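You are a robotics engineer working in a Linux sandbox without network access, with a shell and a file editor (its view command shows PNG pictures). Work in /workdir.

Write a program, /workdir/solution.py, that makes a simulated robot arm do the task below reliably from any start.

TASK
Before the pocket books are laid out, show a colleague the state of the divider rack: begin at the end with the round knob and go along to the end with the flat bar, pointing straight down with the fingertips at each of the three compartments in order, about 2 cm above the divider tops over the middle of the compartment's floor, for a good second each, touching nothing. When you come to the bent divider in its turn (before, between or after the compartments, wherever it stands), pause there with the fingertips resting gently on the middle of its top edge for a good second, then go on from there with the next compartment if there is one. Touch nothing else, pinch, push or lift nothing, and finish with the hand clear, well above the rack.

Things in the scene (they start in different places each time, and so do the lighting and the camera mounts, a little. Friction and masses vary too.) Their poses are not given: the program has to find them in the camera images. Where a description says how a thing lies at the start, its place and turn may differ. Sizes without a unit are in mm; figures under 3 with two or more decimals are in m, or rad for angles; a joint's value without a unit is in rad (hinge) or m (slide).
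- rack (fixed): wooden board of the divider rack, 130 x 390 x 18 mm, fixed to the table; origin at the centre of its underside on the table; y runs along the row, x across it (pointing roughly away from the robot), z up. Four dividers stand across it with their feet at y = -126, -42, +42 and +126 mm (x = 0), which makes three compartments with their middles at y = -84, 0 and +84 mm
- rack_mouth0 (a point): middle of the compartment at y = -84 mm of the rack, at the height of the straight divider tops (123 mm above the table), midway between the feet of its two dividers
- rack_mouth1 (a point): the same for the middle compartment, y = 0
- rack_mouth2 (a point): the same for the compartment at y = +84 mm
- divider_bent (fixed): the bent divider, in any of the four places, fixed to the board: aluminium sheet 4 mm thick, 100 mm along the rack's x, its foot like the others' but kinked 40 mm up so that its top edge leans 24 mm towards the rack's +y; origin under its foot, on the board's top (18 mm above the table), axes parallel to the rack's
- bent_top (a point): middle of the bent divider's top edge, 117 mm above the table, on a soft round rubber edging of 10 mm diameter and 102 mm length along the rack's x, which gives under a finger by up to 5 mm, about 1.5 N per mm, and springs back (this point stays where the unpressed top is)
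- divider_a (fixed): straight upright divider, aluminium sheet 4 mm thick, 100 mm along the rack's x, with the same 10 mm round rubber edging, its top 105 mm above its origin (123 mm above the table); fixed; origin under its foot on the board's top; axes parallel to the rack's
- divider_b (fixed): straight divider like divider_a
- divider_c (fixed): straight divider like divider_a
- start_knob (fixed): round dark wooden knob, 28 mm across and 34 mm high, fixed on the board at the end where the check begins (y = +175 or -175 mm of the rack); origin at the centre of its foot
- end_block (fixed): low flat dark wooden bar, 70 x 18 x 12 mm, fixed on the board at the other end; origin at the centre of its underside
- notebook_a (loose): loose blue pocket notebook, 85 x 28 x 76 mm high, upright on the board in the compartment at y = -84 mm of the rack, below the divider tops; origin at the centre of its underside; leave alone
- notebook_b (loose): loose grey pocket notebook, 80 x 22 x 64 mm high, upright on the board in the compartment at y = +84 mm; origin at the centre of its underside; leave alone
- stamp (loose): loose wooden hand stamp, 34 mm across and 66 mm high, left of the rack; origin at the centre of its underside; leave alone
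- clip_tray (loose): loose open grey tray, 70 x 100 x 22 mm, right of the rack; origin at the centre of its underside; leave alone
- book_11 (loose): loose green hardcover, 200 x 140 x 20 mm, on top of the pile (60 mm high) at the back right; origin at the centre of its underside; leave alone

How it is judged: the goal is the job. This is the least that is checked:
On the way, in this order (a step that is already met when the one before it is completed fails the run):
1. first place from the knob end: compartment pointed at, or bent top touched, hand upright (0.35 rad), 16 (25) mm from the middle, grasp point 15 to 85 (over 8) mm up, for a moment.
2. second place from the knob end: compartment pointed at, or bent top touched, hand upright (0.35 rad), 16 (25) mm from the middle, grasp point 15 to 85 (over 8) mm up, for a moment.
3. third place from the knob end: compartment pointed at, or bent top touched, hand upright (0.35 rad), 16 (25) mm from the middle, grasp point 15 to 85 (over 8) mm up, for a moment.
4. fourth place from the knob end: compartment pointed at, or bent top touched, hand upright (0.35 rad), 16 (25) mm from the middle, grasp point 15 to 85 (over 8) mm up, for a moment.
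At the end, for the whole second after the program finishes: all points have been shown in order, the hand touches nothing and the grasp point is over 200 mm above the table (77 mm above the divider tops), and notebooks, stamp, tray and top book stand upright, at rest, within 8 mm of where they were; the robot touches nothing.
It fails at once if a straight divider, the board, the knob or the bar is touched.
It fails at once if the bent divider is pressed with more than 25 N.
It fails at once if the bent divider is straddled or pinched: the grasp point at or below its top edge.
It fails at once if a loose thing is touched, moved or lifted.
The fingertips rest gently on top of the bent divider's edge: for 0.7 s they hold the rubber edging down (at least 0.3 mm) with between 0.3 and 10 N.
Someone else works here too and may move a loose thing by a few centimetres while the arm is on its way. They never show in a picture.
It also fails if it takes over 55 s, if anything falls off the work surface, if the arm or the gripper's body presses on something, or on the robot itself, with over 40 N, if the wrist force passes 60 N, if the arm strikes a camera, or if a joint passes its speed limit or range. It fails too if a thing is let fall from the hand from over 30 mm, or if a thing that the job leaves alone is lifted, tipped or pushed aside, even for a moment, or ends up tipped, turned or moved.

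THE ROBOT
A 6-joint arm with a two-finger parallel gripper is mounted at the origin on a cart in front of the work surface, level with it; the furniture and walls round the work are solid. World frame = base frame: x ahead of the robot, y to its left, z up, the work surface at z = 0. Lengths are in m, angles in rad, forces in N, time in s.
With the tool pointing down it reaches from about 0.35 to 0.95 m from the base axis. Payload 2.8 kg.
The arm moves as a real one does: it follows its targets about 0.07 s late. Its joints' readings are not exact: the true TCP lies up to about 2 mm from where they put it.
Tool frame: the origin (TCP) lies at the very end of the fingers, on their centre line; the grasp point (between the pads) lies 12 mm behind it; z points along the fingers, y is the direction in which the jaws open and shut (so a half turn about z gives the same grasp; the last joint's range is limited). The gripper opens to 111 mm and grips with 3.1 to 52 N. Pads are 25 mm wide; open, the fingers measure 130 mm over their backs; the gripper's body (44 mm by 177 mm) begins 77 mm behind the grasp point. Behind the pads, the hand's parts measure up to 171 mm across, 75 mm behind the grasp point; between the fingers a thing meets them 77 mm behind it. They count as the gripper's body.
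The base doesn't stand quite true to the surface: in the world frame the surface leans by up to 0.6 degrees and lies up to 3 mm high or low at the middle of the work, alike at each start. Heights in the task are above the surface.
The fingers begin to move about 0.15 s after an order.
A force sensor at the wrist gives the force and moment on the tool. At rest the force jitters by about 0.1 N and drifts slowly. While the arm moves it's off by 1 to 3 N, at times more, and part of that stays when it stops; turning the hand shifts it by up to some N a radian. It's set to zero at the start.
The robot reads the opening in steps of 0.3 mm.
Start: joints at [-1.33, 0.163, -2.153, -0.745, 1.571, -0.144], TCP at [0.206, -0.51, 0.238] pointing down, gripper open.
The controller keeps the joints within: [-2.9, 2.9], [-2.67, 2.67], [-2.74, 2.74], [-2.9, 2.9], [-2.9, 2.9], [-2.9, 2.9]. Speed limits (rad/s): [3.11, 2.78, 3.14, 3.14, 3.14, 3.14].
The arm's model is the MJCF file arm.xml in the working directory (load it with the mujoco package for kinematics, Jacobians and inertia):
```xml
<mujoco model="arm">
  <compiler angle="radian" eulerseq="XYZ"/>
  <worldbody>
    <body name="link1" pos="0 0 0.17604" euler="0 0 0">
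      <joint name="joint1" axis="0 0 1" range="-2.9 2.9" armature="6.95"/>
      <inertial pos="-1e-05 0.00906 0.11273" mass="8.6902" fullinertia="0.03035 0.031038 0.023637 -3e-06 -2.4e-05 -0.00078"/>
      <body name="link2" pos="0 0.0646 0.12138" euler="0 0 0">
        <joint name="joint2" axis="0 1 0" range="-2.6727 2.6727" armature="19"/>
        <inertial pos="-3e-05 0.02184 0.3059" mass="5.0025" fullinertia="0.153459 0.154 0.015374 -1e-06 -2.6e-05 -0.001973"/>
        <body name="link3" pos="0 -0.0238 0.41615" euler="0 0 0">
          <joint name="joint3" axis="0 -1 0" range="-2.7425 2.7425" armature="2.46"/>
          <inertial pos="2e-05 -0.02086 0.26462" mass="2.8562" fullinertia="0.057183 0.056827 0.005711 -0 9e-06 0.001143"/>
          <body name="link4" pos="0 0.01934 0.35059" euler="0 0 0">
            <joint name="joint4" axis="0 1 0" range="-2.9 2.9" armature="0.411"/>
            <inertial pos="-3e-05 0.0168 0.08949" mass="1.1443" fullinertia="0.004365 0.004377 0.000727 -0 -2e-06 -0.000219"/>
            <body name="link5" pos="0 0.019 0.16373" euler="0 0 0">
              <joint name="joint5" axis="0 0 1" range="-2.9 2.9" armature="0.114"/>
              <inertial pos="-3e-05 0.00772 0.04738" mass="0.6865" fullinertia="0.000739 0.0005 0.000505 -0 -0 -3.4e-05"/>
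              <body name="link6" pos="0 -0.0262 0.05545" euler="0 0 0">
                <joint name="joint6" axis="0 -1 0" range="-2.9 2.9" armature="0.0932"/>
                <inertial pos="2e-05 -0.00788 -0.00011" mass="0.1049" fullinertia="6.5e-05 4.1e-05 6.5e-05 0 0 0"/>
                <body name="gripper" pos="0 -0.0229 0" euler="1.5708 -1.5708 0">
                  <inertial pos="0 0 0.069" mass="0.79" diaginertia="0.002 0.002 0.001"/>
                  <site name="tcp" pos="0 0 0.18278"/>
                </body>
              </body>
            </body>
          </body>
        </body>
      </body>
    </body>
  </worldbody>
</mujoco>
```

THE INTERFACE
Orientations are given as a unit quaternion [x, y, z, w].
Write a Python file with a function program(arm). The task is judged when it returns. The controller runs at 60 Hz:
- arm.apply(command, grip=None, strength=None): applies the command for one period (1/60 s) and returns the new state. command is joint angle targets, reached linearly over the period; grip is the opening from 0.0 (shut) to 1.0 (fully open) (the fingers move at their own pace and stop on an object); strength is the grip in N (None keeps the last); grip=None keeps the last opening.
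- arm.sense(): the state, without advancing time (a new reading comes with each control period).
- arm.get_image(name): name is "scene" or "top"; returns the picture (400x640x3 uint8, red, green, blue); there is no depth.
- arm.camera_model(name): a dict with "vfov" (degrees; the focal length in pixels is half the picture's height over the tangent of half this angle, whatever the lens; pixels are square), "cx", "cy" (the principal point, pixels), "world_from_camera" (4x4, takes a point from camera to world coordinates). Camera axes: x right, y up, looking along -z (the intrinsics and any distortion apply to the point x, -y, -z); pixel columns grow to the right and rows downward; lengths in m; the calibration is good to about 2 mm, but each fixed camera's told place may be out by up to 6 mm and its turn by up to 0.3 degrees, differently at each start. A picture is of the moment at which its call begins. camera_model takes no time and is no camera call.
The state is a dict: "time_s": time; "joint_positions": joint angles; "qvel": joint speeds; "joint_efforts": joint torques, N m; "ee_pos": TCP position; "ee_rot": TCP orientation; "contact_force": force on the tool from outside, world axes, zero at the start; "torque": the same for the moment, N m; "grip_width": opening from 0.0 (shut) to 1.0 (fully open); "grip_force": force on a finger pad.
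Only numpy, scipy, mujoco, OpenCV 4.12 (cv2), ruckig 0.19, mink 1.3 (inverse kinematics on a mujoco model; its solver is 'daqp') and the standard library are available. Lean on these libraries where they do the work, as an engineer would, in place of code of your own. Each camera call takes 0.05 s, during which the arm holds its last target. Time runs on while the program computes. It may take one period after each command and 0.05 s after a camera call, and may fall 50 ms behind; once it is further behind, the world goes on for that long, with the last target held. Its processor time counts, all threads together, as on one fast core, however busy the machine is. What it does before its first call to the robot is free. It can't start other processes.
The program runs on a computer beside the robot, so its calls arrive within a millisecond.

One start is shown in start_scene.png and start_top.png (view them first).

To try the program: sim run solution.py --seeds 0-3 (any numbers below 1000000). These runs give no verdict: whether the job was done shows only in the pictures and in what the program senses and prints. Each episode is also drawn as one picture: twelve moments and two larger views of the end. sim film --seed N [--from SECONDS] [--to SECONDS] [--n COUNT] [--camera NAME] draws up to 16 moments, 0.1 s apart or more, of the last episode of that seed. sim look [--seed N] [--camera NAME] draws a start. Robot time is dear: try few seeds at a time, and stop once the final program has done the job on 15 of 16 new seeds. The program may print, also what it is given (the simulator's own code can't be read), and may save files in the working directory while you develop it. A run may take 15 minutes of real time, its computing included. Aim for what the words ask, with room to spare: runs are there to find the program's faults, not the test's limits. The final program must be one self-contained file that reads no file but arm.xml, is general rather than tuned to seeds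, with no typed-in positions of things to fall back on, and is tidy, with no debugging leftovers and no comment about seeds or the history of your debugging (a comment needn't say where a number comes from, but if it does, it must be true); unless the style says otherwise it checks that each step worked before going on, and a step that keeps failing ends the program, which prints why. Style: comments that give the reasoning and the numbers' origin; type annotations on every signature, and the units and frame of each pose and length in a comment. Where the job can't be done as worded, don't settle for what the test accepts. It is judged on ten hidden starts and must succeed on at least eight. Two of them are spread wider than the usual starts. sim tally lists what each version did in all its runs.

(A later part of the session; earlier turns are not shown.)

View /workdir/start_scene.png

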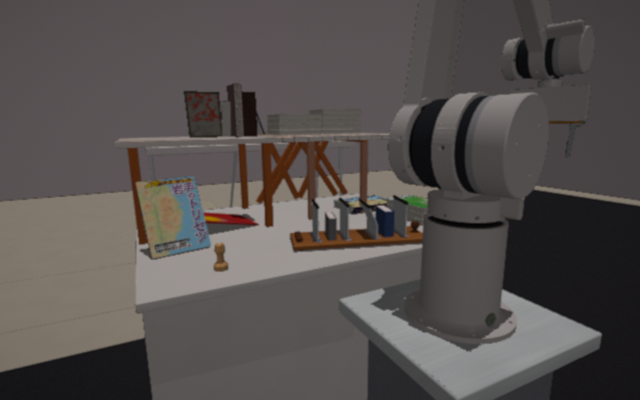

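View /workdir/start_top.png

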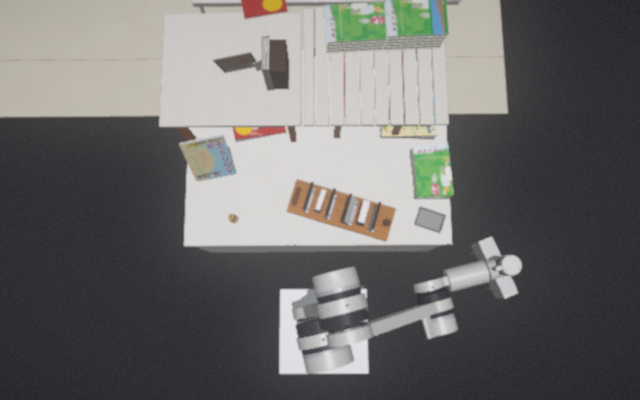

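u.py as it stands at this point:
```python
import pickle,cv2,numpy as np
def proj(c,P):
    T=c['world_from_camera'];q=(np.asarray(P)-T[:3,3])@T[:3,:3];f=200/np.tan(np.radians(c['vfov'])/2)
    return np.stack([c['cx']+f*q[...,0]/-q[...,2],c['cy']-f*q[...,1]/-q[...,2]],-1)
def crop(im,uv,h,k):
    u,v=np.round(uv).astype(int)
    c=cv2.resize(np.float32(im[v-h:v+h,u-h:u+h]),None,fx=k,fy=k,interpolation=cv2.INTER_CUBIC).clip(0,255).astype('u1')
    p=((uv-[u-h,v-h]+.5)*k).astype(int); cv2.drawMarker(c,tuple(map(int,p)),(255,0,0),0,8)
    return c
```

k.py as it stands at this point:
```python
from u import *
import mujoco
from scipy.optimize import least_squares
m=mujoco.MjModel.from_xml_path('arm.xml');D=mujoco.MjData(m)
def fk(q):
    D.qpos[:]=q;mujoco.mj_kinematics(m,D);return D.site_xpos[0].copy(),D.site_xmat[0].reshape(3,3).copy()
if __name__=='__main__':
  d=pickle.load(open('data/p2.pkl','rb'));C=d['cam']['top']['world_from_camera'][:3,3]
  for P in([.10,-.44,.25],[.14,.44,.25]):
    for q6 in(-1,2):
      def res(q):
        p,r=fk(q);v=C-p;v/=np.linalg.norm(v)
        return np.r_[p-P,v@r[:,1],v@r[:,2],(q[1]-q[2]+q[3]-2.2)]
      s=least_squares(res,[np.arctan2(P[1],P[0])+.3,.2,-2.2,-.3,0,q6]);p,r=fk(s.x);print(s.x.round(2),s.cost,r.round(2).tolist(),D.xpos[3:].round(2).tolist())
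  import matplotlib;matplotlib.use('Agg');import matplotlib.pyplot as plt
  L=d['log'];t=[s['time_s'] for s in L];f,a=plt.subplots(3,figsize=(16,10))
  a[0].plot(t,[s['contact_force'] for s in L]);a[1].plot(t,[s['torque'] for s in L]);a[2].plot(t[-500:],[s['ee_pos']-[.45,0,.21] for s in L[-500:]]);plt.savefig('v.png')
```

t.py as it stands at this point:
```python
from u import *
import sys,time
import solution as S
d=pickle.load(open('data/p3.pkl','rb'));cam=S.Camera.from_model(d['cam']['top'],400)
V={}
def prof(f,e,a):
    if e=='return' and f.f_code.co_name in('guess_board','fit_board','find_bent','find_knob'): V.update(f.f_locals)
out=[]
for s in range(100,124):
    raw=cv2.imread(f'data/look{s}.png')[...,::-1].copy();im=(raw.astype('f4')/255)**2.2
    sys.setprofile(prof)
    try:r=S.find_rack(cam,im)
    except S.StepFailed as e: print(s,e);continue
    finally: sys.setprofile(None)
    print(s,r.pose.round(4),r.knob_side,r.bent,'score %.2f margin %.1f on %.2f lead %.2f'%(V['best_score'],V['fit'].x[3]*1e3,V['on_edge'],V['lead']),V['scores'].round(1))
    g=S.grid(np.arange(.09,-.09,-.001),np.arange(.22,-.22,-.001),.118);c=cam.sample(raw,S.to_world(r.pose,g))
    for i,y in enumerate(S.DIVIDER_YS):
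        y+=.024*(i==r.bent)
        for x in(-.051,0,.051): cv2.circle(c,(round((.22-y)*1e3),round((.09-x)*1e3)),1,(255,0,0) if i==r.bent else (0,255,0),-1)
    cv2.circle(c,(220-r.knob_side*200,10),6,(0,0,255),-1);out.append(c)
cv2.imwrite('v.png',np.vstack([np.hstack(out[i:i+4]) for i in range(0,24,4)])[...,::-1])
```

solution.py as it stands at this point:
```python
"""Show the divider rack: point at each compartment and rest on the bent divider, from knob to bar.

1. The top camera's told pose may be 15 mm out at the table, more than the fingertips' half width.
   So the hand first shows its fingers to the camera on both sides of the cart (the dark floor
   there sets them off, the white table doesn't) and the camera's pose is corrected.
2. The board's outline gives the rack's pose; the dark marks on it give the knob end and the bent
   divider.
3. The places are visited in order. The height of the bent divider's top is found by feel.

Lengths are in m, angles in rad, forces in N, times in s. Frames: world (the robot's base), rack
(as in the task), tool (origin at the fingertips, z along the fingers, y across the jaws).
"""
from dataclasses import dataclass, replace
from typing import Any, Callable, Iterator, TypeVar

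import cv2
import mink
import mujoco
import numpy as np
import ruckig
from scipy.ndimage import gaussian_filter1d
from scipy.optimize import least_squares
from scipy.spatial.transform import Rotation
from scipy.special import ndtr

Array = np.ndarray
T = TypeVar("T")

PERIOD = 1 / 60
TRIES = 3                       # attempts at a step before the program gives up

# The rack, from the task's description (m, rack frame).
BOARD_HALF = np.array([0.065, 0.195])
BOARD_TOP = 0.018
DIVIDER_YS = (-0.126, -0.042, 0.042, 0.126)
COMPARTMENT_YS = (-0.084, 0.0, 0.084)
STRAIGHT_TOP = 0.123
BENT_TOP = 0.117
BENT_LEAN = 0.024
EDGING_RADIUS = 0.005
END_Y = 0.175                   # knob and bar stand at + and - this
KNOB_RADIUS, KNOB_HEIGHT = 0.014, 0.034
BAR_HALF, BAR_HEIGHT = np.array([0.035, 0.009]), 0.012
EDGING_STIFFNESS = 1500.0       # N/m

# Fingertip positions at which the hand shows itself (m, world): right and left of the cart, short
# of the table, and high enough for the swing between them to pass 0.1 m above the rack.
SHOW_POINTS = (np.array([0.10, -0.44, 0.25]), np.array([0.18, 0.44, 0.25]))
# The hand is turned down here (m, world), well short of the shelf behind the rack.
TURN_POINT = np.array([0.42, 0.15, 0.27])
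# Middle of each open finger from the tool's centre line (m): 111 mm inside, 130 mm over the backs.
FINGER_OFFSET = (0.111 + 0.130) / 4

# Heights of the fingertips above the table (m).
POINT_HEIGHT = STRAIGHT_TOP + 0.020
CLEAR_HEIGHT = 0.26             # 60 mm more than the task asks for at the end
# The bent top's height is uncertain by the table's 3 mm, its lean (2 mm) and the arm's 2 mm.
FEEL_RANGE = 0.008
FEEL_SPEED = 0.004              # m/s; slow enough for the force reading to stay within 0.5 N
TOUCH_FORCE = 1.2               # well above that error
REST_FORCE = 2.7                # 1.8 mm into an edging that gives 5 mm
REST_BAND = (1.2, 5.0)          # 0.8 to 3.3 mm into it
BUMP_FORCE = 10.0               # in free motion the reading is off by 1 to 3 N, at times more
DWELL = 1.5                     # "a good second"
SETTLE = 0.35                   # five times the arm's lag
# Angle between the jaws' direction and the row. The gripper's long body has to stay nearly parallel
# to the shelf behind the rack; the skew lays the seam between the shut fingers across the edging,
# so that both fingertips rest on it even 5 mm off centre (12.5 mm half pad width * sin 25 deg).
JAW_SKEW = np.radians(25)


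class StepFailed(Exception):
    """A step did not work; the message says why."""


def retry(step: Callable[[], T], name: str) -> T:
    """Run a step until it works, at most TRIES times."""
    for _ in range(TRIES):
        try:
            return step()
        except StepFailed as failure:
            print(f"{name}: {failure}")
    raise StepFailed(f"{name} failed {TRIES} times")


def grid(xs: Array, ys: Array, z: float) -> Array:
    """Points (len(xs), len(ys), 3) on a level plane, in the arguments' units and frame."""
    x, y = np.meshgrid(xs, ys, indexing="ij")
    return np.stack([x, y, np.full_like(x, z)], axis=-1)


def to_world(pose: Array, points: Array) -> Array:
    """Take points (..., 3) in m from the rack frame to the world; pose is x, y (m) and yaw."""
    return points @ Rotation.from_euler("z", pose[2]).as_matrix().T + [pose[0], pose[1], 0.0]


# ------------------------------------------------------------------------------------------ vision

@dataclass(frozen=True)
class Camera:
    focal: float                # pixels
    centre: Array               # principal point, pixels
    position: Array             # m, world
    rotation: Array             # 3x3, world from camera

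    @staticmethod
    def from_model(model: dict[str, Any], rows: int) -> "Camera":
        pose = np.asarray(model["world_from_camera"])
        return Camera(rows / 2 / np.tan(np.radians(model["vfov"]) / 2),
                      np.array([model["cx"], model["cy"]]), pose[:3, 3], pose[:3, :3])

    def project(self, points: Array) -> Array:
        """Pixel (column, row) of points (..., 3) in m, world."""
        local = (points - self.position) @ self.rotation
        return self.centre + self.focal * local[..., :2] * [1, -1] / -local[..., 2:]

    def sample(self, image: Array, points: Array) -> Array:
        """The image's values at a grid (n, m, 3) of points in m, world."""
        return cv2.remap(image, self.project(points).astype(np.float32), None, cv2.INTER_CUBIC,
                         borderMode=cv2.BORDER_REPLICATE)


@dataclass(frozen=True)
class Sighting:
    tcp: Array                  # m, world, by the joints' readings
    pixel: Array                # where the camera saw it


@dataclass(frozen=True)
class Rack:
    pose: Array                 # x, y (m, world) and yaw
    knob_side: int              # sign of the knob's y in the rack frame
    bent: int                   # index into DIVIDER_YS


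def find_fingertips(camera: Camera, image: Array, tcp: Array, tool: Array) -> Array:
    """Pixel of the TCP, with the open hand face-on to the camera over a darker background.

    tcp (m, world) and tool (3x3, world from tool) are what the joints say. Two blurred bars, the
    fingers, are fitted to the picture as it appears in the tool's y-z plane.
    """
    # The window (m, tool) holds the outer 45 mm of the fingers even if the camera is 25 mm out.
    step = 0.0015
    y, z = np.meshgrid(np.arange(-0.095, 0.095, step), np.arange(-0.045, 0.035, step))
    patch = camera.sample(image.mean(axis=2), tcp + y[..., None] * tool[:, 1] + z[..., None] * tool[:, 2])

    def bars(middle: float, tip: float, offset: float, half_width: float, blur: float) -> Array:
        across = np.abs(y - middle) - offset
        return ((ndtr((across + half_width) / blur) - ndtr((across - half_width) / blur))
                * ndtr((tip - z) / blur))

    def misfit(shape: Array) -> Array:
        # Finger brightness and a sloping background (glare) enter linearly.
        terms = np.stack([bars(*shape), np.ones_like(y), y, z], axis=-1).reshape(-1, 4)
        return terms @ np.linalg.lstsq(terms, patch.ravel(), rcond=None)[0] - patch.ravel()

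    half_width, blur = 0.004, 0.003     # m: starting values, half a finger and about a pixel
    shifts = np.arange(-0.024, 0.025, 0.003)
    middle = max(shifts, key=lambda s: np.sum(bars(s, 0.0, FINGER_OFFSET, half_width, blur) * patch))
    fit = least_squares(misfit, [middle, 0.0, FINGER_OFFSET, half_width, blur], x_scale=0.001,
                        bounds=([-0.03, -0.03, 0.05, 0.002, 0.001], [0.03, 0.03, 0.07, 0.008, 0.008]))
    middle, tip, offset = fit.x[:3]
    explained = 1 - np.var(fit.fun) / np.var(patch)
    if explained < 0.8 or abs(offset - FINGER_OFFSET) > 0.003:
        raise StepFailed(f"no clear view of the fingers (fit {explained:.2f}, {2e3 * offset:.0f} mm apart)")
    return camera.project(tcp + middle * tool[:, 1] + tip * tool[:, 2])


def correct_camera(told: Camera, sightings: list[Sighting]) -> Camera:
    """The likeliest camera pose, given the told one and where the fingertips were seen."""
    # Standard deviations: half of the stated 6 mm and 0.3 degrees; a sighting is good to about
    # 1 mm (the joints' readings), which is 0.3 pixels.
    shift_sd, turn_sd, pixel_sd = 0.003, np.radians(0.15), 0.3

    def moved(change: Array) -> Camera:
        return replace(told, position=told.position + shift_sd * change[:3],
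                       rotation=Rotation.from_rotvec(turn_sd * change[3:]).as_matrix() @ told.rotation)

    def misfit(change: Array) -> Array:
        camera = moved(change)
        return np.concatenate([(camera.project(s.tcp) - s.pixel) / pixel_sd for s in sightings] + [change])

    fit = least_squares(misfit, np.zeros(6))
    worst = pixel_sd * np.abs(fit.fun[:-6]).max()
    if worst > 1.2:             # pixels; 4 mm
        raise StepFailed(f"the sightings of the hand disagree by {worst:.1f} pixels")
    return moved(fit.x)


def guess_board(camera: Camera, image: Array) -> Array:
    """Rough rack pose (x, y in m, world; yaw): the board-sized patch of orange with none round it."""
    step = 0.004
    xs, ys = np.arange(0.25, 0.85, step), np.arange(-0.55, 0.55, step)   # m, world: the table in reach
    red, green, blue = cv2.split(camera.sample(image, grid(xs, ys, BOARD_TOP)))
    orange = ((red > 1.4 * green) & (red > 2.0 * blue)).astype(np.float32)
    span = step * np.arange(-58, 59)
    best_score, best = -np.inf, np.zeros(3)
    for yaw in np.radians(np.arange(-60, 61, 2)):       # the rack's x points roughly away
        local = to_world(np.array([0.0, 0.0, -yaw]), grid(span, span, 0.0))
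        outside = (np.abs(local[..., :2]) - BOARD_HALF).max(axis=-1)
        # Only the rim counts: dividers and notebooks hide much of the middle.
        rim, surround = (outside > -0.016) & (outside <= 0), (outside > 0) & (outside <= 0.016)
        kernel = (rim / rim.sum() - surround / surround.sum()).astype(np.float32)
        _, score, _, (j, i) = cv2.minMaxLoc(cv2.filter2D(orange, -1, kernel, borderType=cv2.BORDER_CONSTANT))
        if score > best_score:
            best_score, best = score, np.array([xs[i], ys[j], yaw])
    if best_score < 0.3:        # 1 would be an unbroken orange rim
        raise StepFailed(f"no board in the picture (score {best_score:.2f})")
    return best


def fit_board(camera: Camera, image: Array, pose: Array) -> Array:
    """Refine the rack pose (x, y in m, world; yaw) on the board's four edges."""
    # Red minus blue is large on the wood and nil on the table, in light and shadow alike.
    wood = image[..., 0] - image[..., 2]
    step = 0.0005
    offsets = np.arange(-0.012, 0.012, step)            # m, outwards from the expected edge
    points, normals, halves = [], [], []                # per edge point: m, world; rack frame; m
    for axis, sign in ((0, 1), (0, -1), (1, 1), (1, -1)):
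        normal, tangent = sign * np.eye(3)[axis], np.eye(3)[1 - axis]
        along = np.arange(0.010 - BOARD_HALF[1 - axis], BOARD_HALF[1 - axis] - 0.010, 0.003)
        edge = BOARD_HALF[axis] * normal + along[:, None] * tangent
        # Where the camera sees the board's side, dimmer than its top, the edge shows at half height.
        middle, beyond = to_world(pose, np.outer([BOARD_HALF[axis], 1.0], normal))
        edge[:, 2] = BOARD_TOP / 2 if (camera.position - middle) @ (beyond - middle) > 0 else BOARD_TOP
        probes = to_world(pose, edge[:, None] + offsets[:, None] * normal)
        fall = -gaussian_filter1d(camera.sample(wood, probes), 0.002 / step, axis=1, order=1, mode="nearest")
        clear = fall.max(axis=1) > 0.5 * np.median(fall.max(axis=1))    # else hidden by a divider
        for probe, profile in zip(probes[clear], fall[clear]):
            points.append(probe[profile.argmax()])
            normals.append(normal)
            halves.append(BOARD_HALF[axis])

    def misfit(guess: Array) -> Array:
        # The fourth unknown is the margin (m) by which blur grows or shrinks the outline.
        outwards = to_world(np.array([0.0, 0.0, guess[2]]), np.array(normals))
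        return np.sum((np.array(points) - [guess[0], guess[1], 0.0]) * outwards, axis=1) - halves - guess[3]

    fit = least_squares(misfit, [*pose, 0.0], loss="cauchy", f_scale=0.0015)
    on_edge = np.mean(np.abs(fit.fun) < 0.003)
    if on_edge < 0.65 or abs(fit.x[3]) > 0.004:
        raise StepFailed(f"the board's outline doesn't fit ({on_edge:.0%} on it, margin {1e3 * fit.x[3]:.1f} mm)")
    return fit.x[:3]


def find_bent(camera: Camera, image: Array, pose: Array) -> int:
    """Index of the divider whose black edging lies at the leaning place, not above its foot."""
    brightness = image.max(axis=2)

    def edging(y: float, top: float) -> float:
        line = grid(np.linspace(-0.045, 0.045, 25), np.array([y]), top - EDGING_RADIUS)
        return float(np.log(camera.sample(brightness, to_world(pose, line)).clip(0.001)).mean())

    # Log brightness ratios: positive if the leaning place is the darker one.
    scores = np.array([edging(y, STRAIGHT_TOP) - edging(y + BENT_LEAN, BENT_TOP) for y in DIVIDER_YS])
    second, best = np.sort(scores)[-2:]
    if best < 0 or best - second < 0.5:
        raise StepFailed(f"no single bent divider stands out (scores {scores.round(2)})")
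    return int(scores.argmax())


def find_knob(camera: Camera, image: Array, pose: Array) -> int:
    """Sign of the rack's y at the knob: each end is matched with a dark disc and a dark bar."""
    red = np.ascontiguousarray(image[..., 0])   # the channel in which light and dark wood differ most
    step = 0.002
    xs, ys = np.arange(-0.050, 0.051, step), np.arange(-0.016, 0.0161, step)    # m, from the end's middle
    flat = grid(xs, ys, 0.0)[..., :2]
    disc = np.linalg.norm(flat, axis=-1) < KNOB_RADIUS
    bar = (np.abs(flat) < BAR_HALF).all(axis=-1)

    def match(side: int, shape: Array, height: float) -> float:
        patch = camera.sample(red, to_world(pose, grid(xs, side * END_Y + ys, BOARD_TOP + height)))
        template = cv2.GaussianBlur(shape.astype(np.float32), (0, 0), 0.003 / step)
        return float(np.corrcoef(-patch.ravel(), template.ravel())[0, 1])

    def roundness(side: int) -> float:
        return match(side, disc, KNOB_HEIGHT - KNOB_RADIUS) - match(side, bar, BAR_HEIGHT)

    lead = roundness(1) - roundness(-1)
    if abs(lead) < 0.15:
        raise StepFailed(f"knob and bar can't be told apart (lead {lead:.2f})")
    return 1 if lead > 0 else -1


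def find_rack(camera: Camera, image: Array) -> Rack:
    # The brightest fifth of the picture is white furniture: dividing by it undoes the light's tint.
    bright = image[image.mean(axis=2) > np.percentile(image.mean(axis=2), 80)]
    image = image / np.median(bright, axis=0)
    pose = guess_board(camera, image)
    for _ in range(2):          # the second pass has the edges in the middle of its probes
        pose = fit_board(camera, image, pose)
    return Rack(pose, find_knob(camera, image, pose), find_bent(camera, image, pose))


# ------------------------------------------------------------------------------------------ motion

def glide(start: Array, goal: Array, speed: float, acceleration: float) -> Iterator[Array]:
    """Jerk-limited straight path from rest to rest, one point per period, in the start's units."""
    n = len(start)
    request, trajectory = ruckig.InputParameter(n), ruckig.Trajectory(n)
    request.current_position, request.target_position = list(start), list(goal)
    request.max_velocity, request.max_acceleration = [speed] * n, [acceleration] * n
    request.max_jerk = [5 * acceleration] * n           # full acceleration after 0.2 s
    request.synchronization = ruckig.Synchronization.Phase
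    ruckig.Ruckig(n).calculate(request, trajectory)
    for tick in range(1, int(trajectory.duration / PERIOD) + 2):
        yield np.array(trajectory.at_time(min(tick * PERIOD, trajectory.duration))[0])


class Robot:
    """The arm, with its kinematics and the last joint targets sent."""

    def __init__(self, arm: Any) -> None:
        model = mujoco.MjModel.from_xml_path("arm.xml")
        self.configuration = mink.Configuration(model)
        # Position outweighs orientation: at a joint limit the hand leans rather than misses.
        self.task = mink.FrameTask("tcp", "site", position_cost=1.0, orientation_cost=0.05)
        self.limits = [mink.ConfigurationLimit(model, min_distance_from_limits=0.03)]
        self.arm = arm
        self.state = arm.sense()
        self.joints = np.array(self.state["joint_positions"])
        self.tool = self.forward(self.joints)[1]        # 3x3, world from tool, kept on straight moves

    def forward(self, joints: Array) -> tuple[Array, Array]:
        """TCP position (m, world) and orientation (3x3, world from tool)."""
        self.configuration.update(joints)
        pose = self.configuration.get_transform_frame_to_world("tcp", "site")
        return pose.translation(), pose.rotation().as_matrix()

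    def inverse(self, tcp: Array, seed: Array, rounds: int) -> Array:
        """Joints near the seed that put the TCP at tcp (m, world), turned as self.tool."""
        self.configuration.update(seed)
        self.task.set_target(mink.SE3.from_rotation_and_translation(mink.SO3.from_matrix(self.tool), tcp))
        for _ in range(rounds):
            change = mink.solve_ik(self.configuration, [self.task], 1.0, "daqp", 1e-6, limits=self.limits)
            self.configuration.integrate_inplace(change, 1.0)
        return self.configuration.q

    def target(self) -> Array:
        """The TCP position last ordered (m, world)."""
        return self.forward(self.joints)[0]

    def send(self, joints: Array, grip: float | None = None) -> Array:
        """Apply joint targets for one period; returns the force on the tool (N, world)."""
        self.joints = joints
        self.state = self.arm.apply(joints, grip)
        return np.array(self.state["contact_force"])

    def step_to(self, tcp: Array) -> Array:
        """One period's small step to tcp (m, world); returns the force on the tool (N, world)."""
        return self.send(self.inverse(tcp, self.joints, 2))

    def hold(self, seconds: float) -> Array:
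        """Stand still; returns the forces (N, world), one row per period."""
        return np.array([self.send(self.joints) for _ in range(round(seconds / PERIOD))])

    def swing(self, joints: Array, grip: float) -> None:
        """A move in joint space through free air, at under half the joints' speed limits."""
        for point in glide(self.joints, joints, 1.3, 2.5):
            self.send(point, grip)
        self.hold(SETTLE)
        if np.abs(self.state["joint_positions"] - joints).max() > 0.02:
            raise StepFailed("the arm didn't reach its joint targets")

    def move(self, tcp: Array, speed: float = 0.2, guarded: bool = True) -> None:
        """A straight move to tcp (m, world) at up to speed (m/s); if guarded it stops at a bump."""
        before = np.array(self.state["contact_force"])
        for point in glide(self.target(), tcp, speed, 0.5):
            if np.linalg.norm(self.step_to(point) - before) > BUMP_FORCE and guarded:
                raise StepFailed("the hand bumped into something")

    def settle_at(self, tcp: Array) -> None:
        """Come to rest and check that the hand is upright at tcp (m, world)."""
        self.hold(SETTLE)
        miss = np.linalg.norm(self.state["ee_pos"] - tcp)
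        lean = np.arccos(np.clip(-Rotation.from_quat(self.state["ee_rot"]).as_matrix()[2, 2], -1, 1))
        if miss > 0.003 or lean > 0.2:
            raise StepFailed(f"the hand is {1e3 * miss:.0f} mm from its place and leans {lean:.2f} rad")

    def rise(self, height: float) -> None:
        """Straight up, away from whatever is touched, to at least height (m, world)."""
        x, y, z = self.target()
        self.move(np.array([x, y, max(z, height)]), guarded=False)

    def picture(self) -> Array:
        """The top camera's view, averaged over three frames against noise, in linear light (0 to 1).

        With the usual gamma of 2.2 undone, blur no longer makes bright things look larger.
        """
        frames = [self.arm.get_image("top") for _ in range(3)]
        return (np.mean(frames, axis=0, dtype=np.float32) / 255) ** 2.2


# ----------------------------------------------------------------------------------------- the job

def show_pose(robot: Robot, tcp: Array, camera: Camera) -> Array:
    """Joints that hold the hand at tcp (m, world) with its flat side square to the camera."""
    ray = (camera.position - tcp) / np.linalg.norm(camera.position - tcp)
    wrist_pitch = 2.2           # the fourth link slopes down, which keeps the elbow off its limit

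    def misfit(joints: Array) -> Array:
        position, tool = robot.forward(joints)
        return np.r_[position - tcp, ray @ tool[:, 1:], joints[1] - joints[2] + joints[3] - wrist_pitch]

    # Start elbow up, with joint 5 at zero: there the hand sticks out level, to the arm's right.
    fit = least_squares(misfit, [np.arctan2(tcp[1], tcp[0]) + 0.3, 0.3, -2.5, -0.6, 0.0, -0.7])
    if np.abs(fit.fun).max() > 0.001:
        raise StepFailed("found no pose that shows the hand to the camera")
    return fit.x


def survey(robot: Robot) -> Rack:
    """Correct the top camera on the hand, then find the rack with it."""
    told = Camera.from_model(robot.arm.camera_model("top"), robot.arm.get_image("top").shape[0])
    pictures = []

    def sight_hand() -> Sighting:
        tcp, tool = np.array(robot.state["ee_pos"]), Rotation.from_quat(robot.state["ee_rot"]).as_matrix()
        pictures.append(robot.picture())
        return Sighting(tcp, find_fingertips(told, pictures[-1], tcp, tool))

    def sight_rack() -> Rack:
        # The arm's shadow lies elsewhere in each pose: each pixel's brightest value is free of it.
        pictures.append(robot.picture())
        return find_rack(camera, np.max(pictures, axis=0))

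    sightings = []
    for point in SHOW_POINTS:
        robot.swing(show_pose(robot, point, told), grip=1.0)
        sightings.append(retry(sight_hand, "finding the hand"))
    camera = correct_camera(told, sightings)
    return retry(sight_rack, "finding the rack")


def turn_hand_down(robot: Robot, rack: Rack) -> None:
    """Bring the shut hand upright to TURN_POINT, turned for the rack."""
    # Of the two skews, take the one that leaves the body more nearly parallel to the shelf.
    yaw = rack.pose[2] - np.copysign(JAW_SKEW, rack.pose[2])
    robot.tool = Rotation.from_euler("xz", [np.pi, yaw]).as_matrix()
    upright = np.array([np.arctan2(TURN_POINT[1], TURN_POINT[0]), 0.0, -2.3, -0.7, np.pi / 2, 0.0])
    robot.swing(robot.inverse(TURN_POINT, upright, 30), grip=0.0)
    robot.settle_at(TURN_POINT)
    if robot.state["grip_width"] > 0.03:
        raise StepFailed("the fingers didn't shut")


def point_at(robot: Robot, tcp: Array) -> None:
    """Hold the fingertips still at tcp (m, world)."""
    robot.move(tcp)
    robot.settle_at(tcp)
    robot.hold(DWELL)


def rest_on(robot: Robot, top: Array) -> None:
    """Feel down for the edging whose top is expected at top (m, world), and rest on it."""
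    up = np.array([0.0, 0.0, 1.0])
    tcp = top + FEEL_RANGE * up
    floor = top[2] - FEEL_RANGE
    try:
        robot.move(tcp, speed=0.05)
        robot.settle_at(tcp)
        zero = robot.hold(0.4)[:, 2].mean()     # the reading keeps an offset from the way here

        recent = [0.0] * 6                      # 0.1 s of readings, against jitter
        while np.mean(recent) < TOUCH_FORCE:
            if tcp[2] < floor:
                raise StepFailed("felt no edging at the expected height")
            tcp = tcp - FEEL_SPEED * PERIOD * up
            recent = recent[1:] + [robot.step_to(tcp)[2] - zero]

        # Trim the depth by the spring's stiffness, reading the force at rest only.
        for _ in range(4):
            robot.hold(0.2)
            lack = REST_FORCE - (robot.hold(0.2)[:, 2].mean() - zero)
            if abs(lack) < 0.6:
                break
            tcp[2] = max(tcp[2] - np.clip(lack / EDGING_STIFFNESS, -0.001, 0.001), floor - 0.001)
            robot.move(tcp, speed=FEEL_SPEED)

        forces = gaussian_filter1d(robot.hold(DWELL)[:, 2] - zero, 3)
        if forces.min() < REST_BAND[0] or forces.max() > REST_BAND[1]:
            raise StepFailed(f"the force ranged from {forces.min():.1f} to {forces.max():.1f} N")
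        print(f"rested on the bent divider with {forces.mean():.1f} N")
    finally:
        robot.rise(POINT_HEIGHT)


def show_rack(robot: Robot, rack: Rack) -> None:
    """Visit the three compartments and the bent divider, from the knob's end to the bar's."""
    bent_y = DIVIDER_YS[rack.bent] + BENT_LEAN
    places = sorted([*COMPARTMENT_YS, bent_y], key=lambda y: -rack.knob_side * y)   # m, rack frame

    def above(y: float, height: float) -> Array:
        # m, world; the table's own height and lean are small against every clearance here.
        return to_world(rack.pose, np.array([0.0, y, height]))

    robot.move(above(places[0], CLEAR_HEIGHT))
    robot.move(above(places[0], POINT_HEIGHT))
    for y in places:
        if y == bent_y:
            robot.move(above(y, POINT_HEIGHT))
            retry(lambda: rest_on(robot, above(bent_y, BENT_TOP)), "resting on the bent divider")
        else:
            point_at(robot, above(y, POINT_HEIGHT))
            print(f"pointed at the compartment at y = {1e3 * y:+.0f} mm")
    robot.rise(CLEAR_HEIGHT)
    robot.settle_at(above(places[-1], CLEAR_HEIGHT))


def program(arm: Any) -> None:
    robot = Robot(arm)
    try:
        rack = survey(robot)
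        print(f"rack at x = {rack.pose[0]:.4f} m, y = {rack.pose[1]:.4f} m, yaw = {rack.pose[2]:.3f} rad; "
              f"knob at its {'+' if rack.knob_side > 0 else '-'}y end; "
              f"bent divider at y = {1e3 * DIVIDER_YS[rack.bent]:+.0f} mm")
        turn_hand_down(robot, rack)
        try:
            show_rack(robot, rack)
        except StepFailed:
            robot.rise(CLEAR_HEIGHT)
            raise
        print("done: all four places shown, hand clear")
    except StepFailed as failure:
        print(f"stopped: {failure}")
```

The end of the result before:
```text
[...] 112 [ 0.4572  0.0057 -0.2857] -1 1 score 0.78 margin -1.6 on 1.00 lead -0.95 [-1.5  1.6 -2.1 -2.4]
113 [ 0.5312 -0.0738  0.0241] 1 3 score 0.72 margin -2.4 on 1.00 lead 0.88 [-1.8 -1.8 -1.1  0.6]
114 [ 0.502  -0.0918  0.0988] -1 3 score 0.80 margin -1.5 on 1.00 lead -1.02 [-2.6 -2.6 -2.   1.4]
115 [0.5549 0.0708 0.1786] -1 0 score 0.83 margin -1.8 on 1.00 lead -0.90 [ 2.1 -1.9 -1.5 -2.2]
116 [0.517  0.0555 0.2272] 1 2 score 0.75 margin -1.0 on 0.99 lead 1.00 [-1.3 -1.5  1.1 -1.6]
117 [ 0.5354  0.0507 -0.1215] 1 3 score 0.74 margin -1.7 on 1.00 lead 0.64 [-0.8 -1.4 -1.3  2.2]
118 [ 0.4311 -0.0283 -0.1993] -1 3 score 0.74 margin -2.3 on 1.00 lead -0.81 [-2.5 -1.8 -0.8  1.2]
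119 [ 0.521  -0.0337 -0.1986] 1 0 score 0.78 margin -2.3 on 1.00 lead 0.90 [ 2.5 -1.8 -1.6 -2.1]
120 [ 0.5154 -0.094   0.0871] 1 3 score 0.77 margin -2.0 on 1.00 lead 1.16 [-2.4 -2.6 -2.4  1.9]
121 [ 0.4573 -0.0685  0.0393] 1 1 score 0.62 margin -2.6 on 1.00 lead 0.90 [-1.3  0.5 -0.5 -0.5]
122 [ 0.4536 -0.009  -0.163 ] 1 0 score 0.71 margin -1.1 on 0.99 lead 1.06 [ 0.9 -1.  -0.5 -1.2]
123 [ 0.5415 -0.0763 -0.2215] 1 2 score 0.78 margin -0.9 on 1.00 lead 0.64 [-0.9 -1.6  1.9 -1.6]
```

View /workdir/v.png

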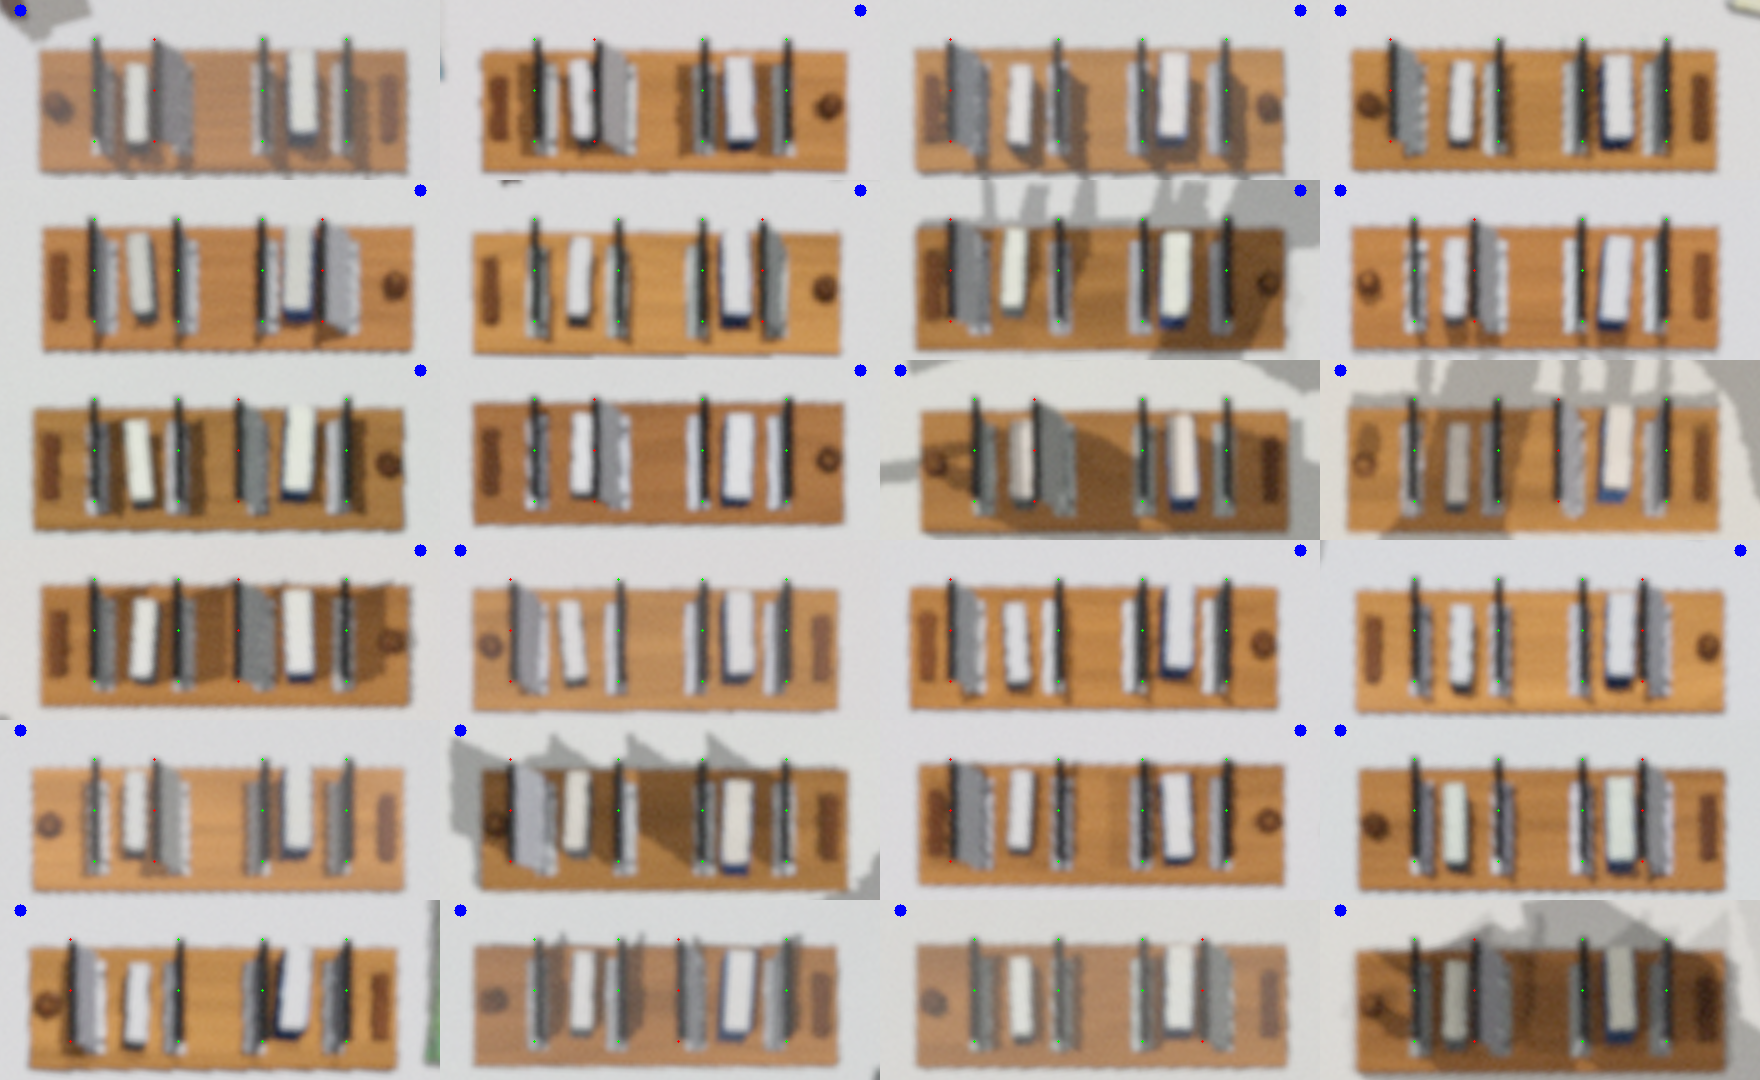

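```bash
cd /workdir; sed -i 's/abs(fit.x\[3\]) > 0.004/abs(fit.x[3]) > 0.005/; s/if best < 0 or best - second < 0.5:/if best - second < 0.4:/' solution.py
cat > f.py <<'E'
from u import *
from k import fk
import solution as S,itertools,io,contextlib
from scipy.spatial.transform import Rotation as R
d=pickle.load(open('data/p3.pkl','rb'));cam=S.Camera.from_model(d['cam']['top'],400)
body=np.array([[a*.022,b*.0885,z] for a in(-1,1) for b in(-1,1) for z in(-.089,-.165)]+[[a*.0125,b*.01,0] for a in(-1,1) for b in(-1,1)])
class A:
    def __init__(s): s.q=np.array([-1.33,0.163,-2.153,-0.745,1.571,-0.144]);s.L=[];s.g=1
    def sense(s):
        p,r=fk(s.q);return dict(joint_positions=s.q,ee_pos=p,ee_rot=R.from_matrix(r).as_quat(),contact_force=np.array([0,0,max(0,.117-p[2])*1500]),grip_width=s.g)
    def apply(s,q,g=None):
        s.q=np.array(q);s.g=s.g if g is None else g;s.L.append(s.q);return s.sense()
for pose,side,bent in[((.5,0,0),1,3),((.37,0,.3),1,3),((.38,0,-.3),-1,3),((.39,0,0),-1,1),((.62,.12,-.35),1,3),((.62,-.12,.35),-1,0),((.63,-.12,.0),-1,0)]:
    a=A();r=S.Robot(a)
    for p in S.SHOW_POINTS:r.swing(S.show_pose(r,p,cam),1)
    rack=S.Rack(np.array(pose),side,bent);S.turn_hand_down(r,rack);n=len(a.L)
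    with contextlib.redirect_stdout(io.StringIO()):S.show_rack(r,rack)
    Q=np.array(a.L);F=[fk(q) for q in Q];P=np.array([p+body@rr.T for p,rr in F])
    print(pose,'T',round(len(Q)/60,1),'minz transit',P[:n,:,2].min().round(3),'maxx',P[:n,:,0].max().round(3),P[...,0].max().round(3),'minx',P[...,0].min().round(2),'q3',Q[:,2].min().round(2),'v',abs(np.diff(Q,axis=0)).max().round(3)*60,'lean',max(np.arccos(min(1,-rr[2,2])) for p,rr in F[n:]).round(3))
E
python3 f.py
cat > wrap.py <<'E'

_program=program
def program(arm):
    import pickle,os,sys
    d={'cam':{n:arm.camera_model(n) for n in('scene','top')},'log':[],'shots':[],'tops':[]}
    class P:
        def __getattr__(s,k): return getattr(arm,k)
        def apply(s,*a):
            r=arm.apply(*a);d['log'].append(r);return r
    G=globals()
    def spy(name):
        f=G[name]
        def g(*a):
            r=f(*a);d[name]=(a,r) if name!='find_rack' else (a[1],r);return r
        G[name]=g
    for n in('correct_camera','find_rack'):spy(n)
    h=Robot.hold
    def hold(s,t):
        r=h(s,t)
        if t==DWELL: d['shots'].append(dict(st=arm.sense(),scene=arm.get_image('scene')))
        return r
    Robot.hold=hold
    d['bg']=arm.get_image('scene')
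    _program(P())
    (told,ss),c=d.pop('correct_camera');im,rk=d.pop('find_rack')
    d.update(im=im,pose=rk.pose,side=rk.knob_side,bent=rk.bent,cpos=c.position,crot=c.rotation)
    p=np.r_[rk.pose[:2],.1]
    print('corr px',(c.project(p)-told.project(p)).round(2),'resid',[(c.project(s.tcp)-s.pixel).round(2) for s in ss],'z',[round(s['st']['ee_pos'][2],4) for s in d['shots']])
    pickle.dump(d,open('data/r%d_%d.pkl'%(len(os.listdir('data')),rk.pose[0]*1e3),'wb'))
E
cat solution.py wrap.py > dev.py
```

```text
(0.5, 0, 0) T 27.5 minz transit 0.169 maxx 0.526 0.557 minx 0.01 q3 -2.58 v 1.3199999999999998 lean 0.0
(0.37, 0, 0.3) T 27.9 minz transit 0.169 maxx 0.526 0.526 minx 0.01 q3 -2.71 v 1.3199999999999998 lean 0.121
(0.38, 0, -0.3) T 28.3 minz transit 0.169 maxx 0.526 0.526 minx 0.01 q3 -2.71 v 1.3199999999999998 lean 0.058
(0.39, 0, 0) T 27.8 minz transit 0.169 maxx 0.526 0.526 minx 0.01 q3 -2.71 v 1.3199999999999998 lean 0.016
(0.62, 0.12, -0.35) T 28.2 minz transit 0.169 maxx 0.526 0.701 minx 0.01 q3 -2.58 v 1.3199999999999998 lean 0.0
(0.62, -0.12, 0.35) T 28.5 minz transit 0.169 maxx 0.526 0.685 minx 0.01 q3 -2.58 v 1.3199999999999998 lean 0.0
(0.63, -0.12, 0.0) T 28.6 minz transit 0.169 maxx 0.526 0.687 minx 0.01 q3 -2.58 v 1.3199999999999998 lean 0.0
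```

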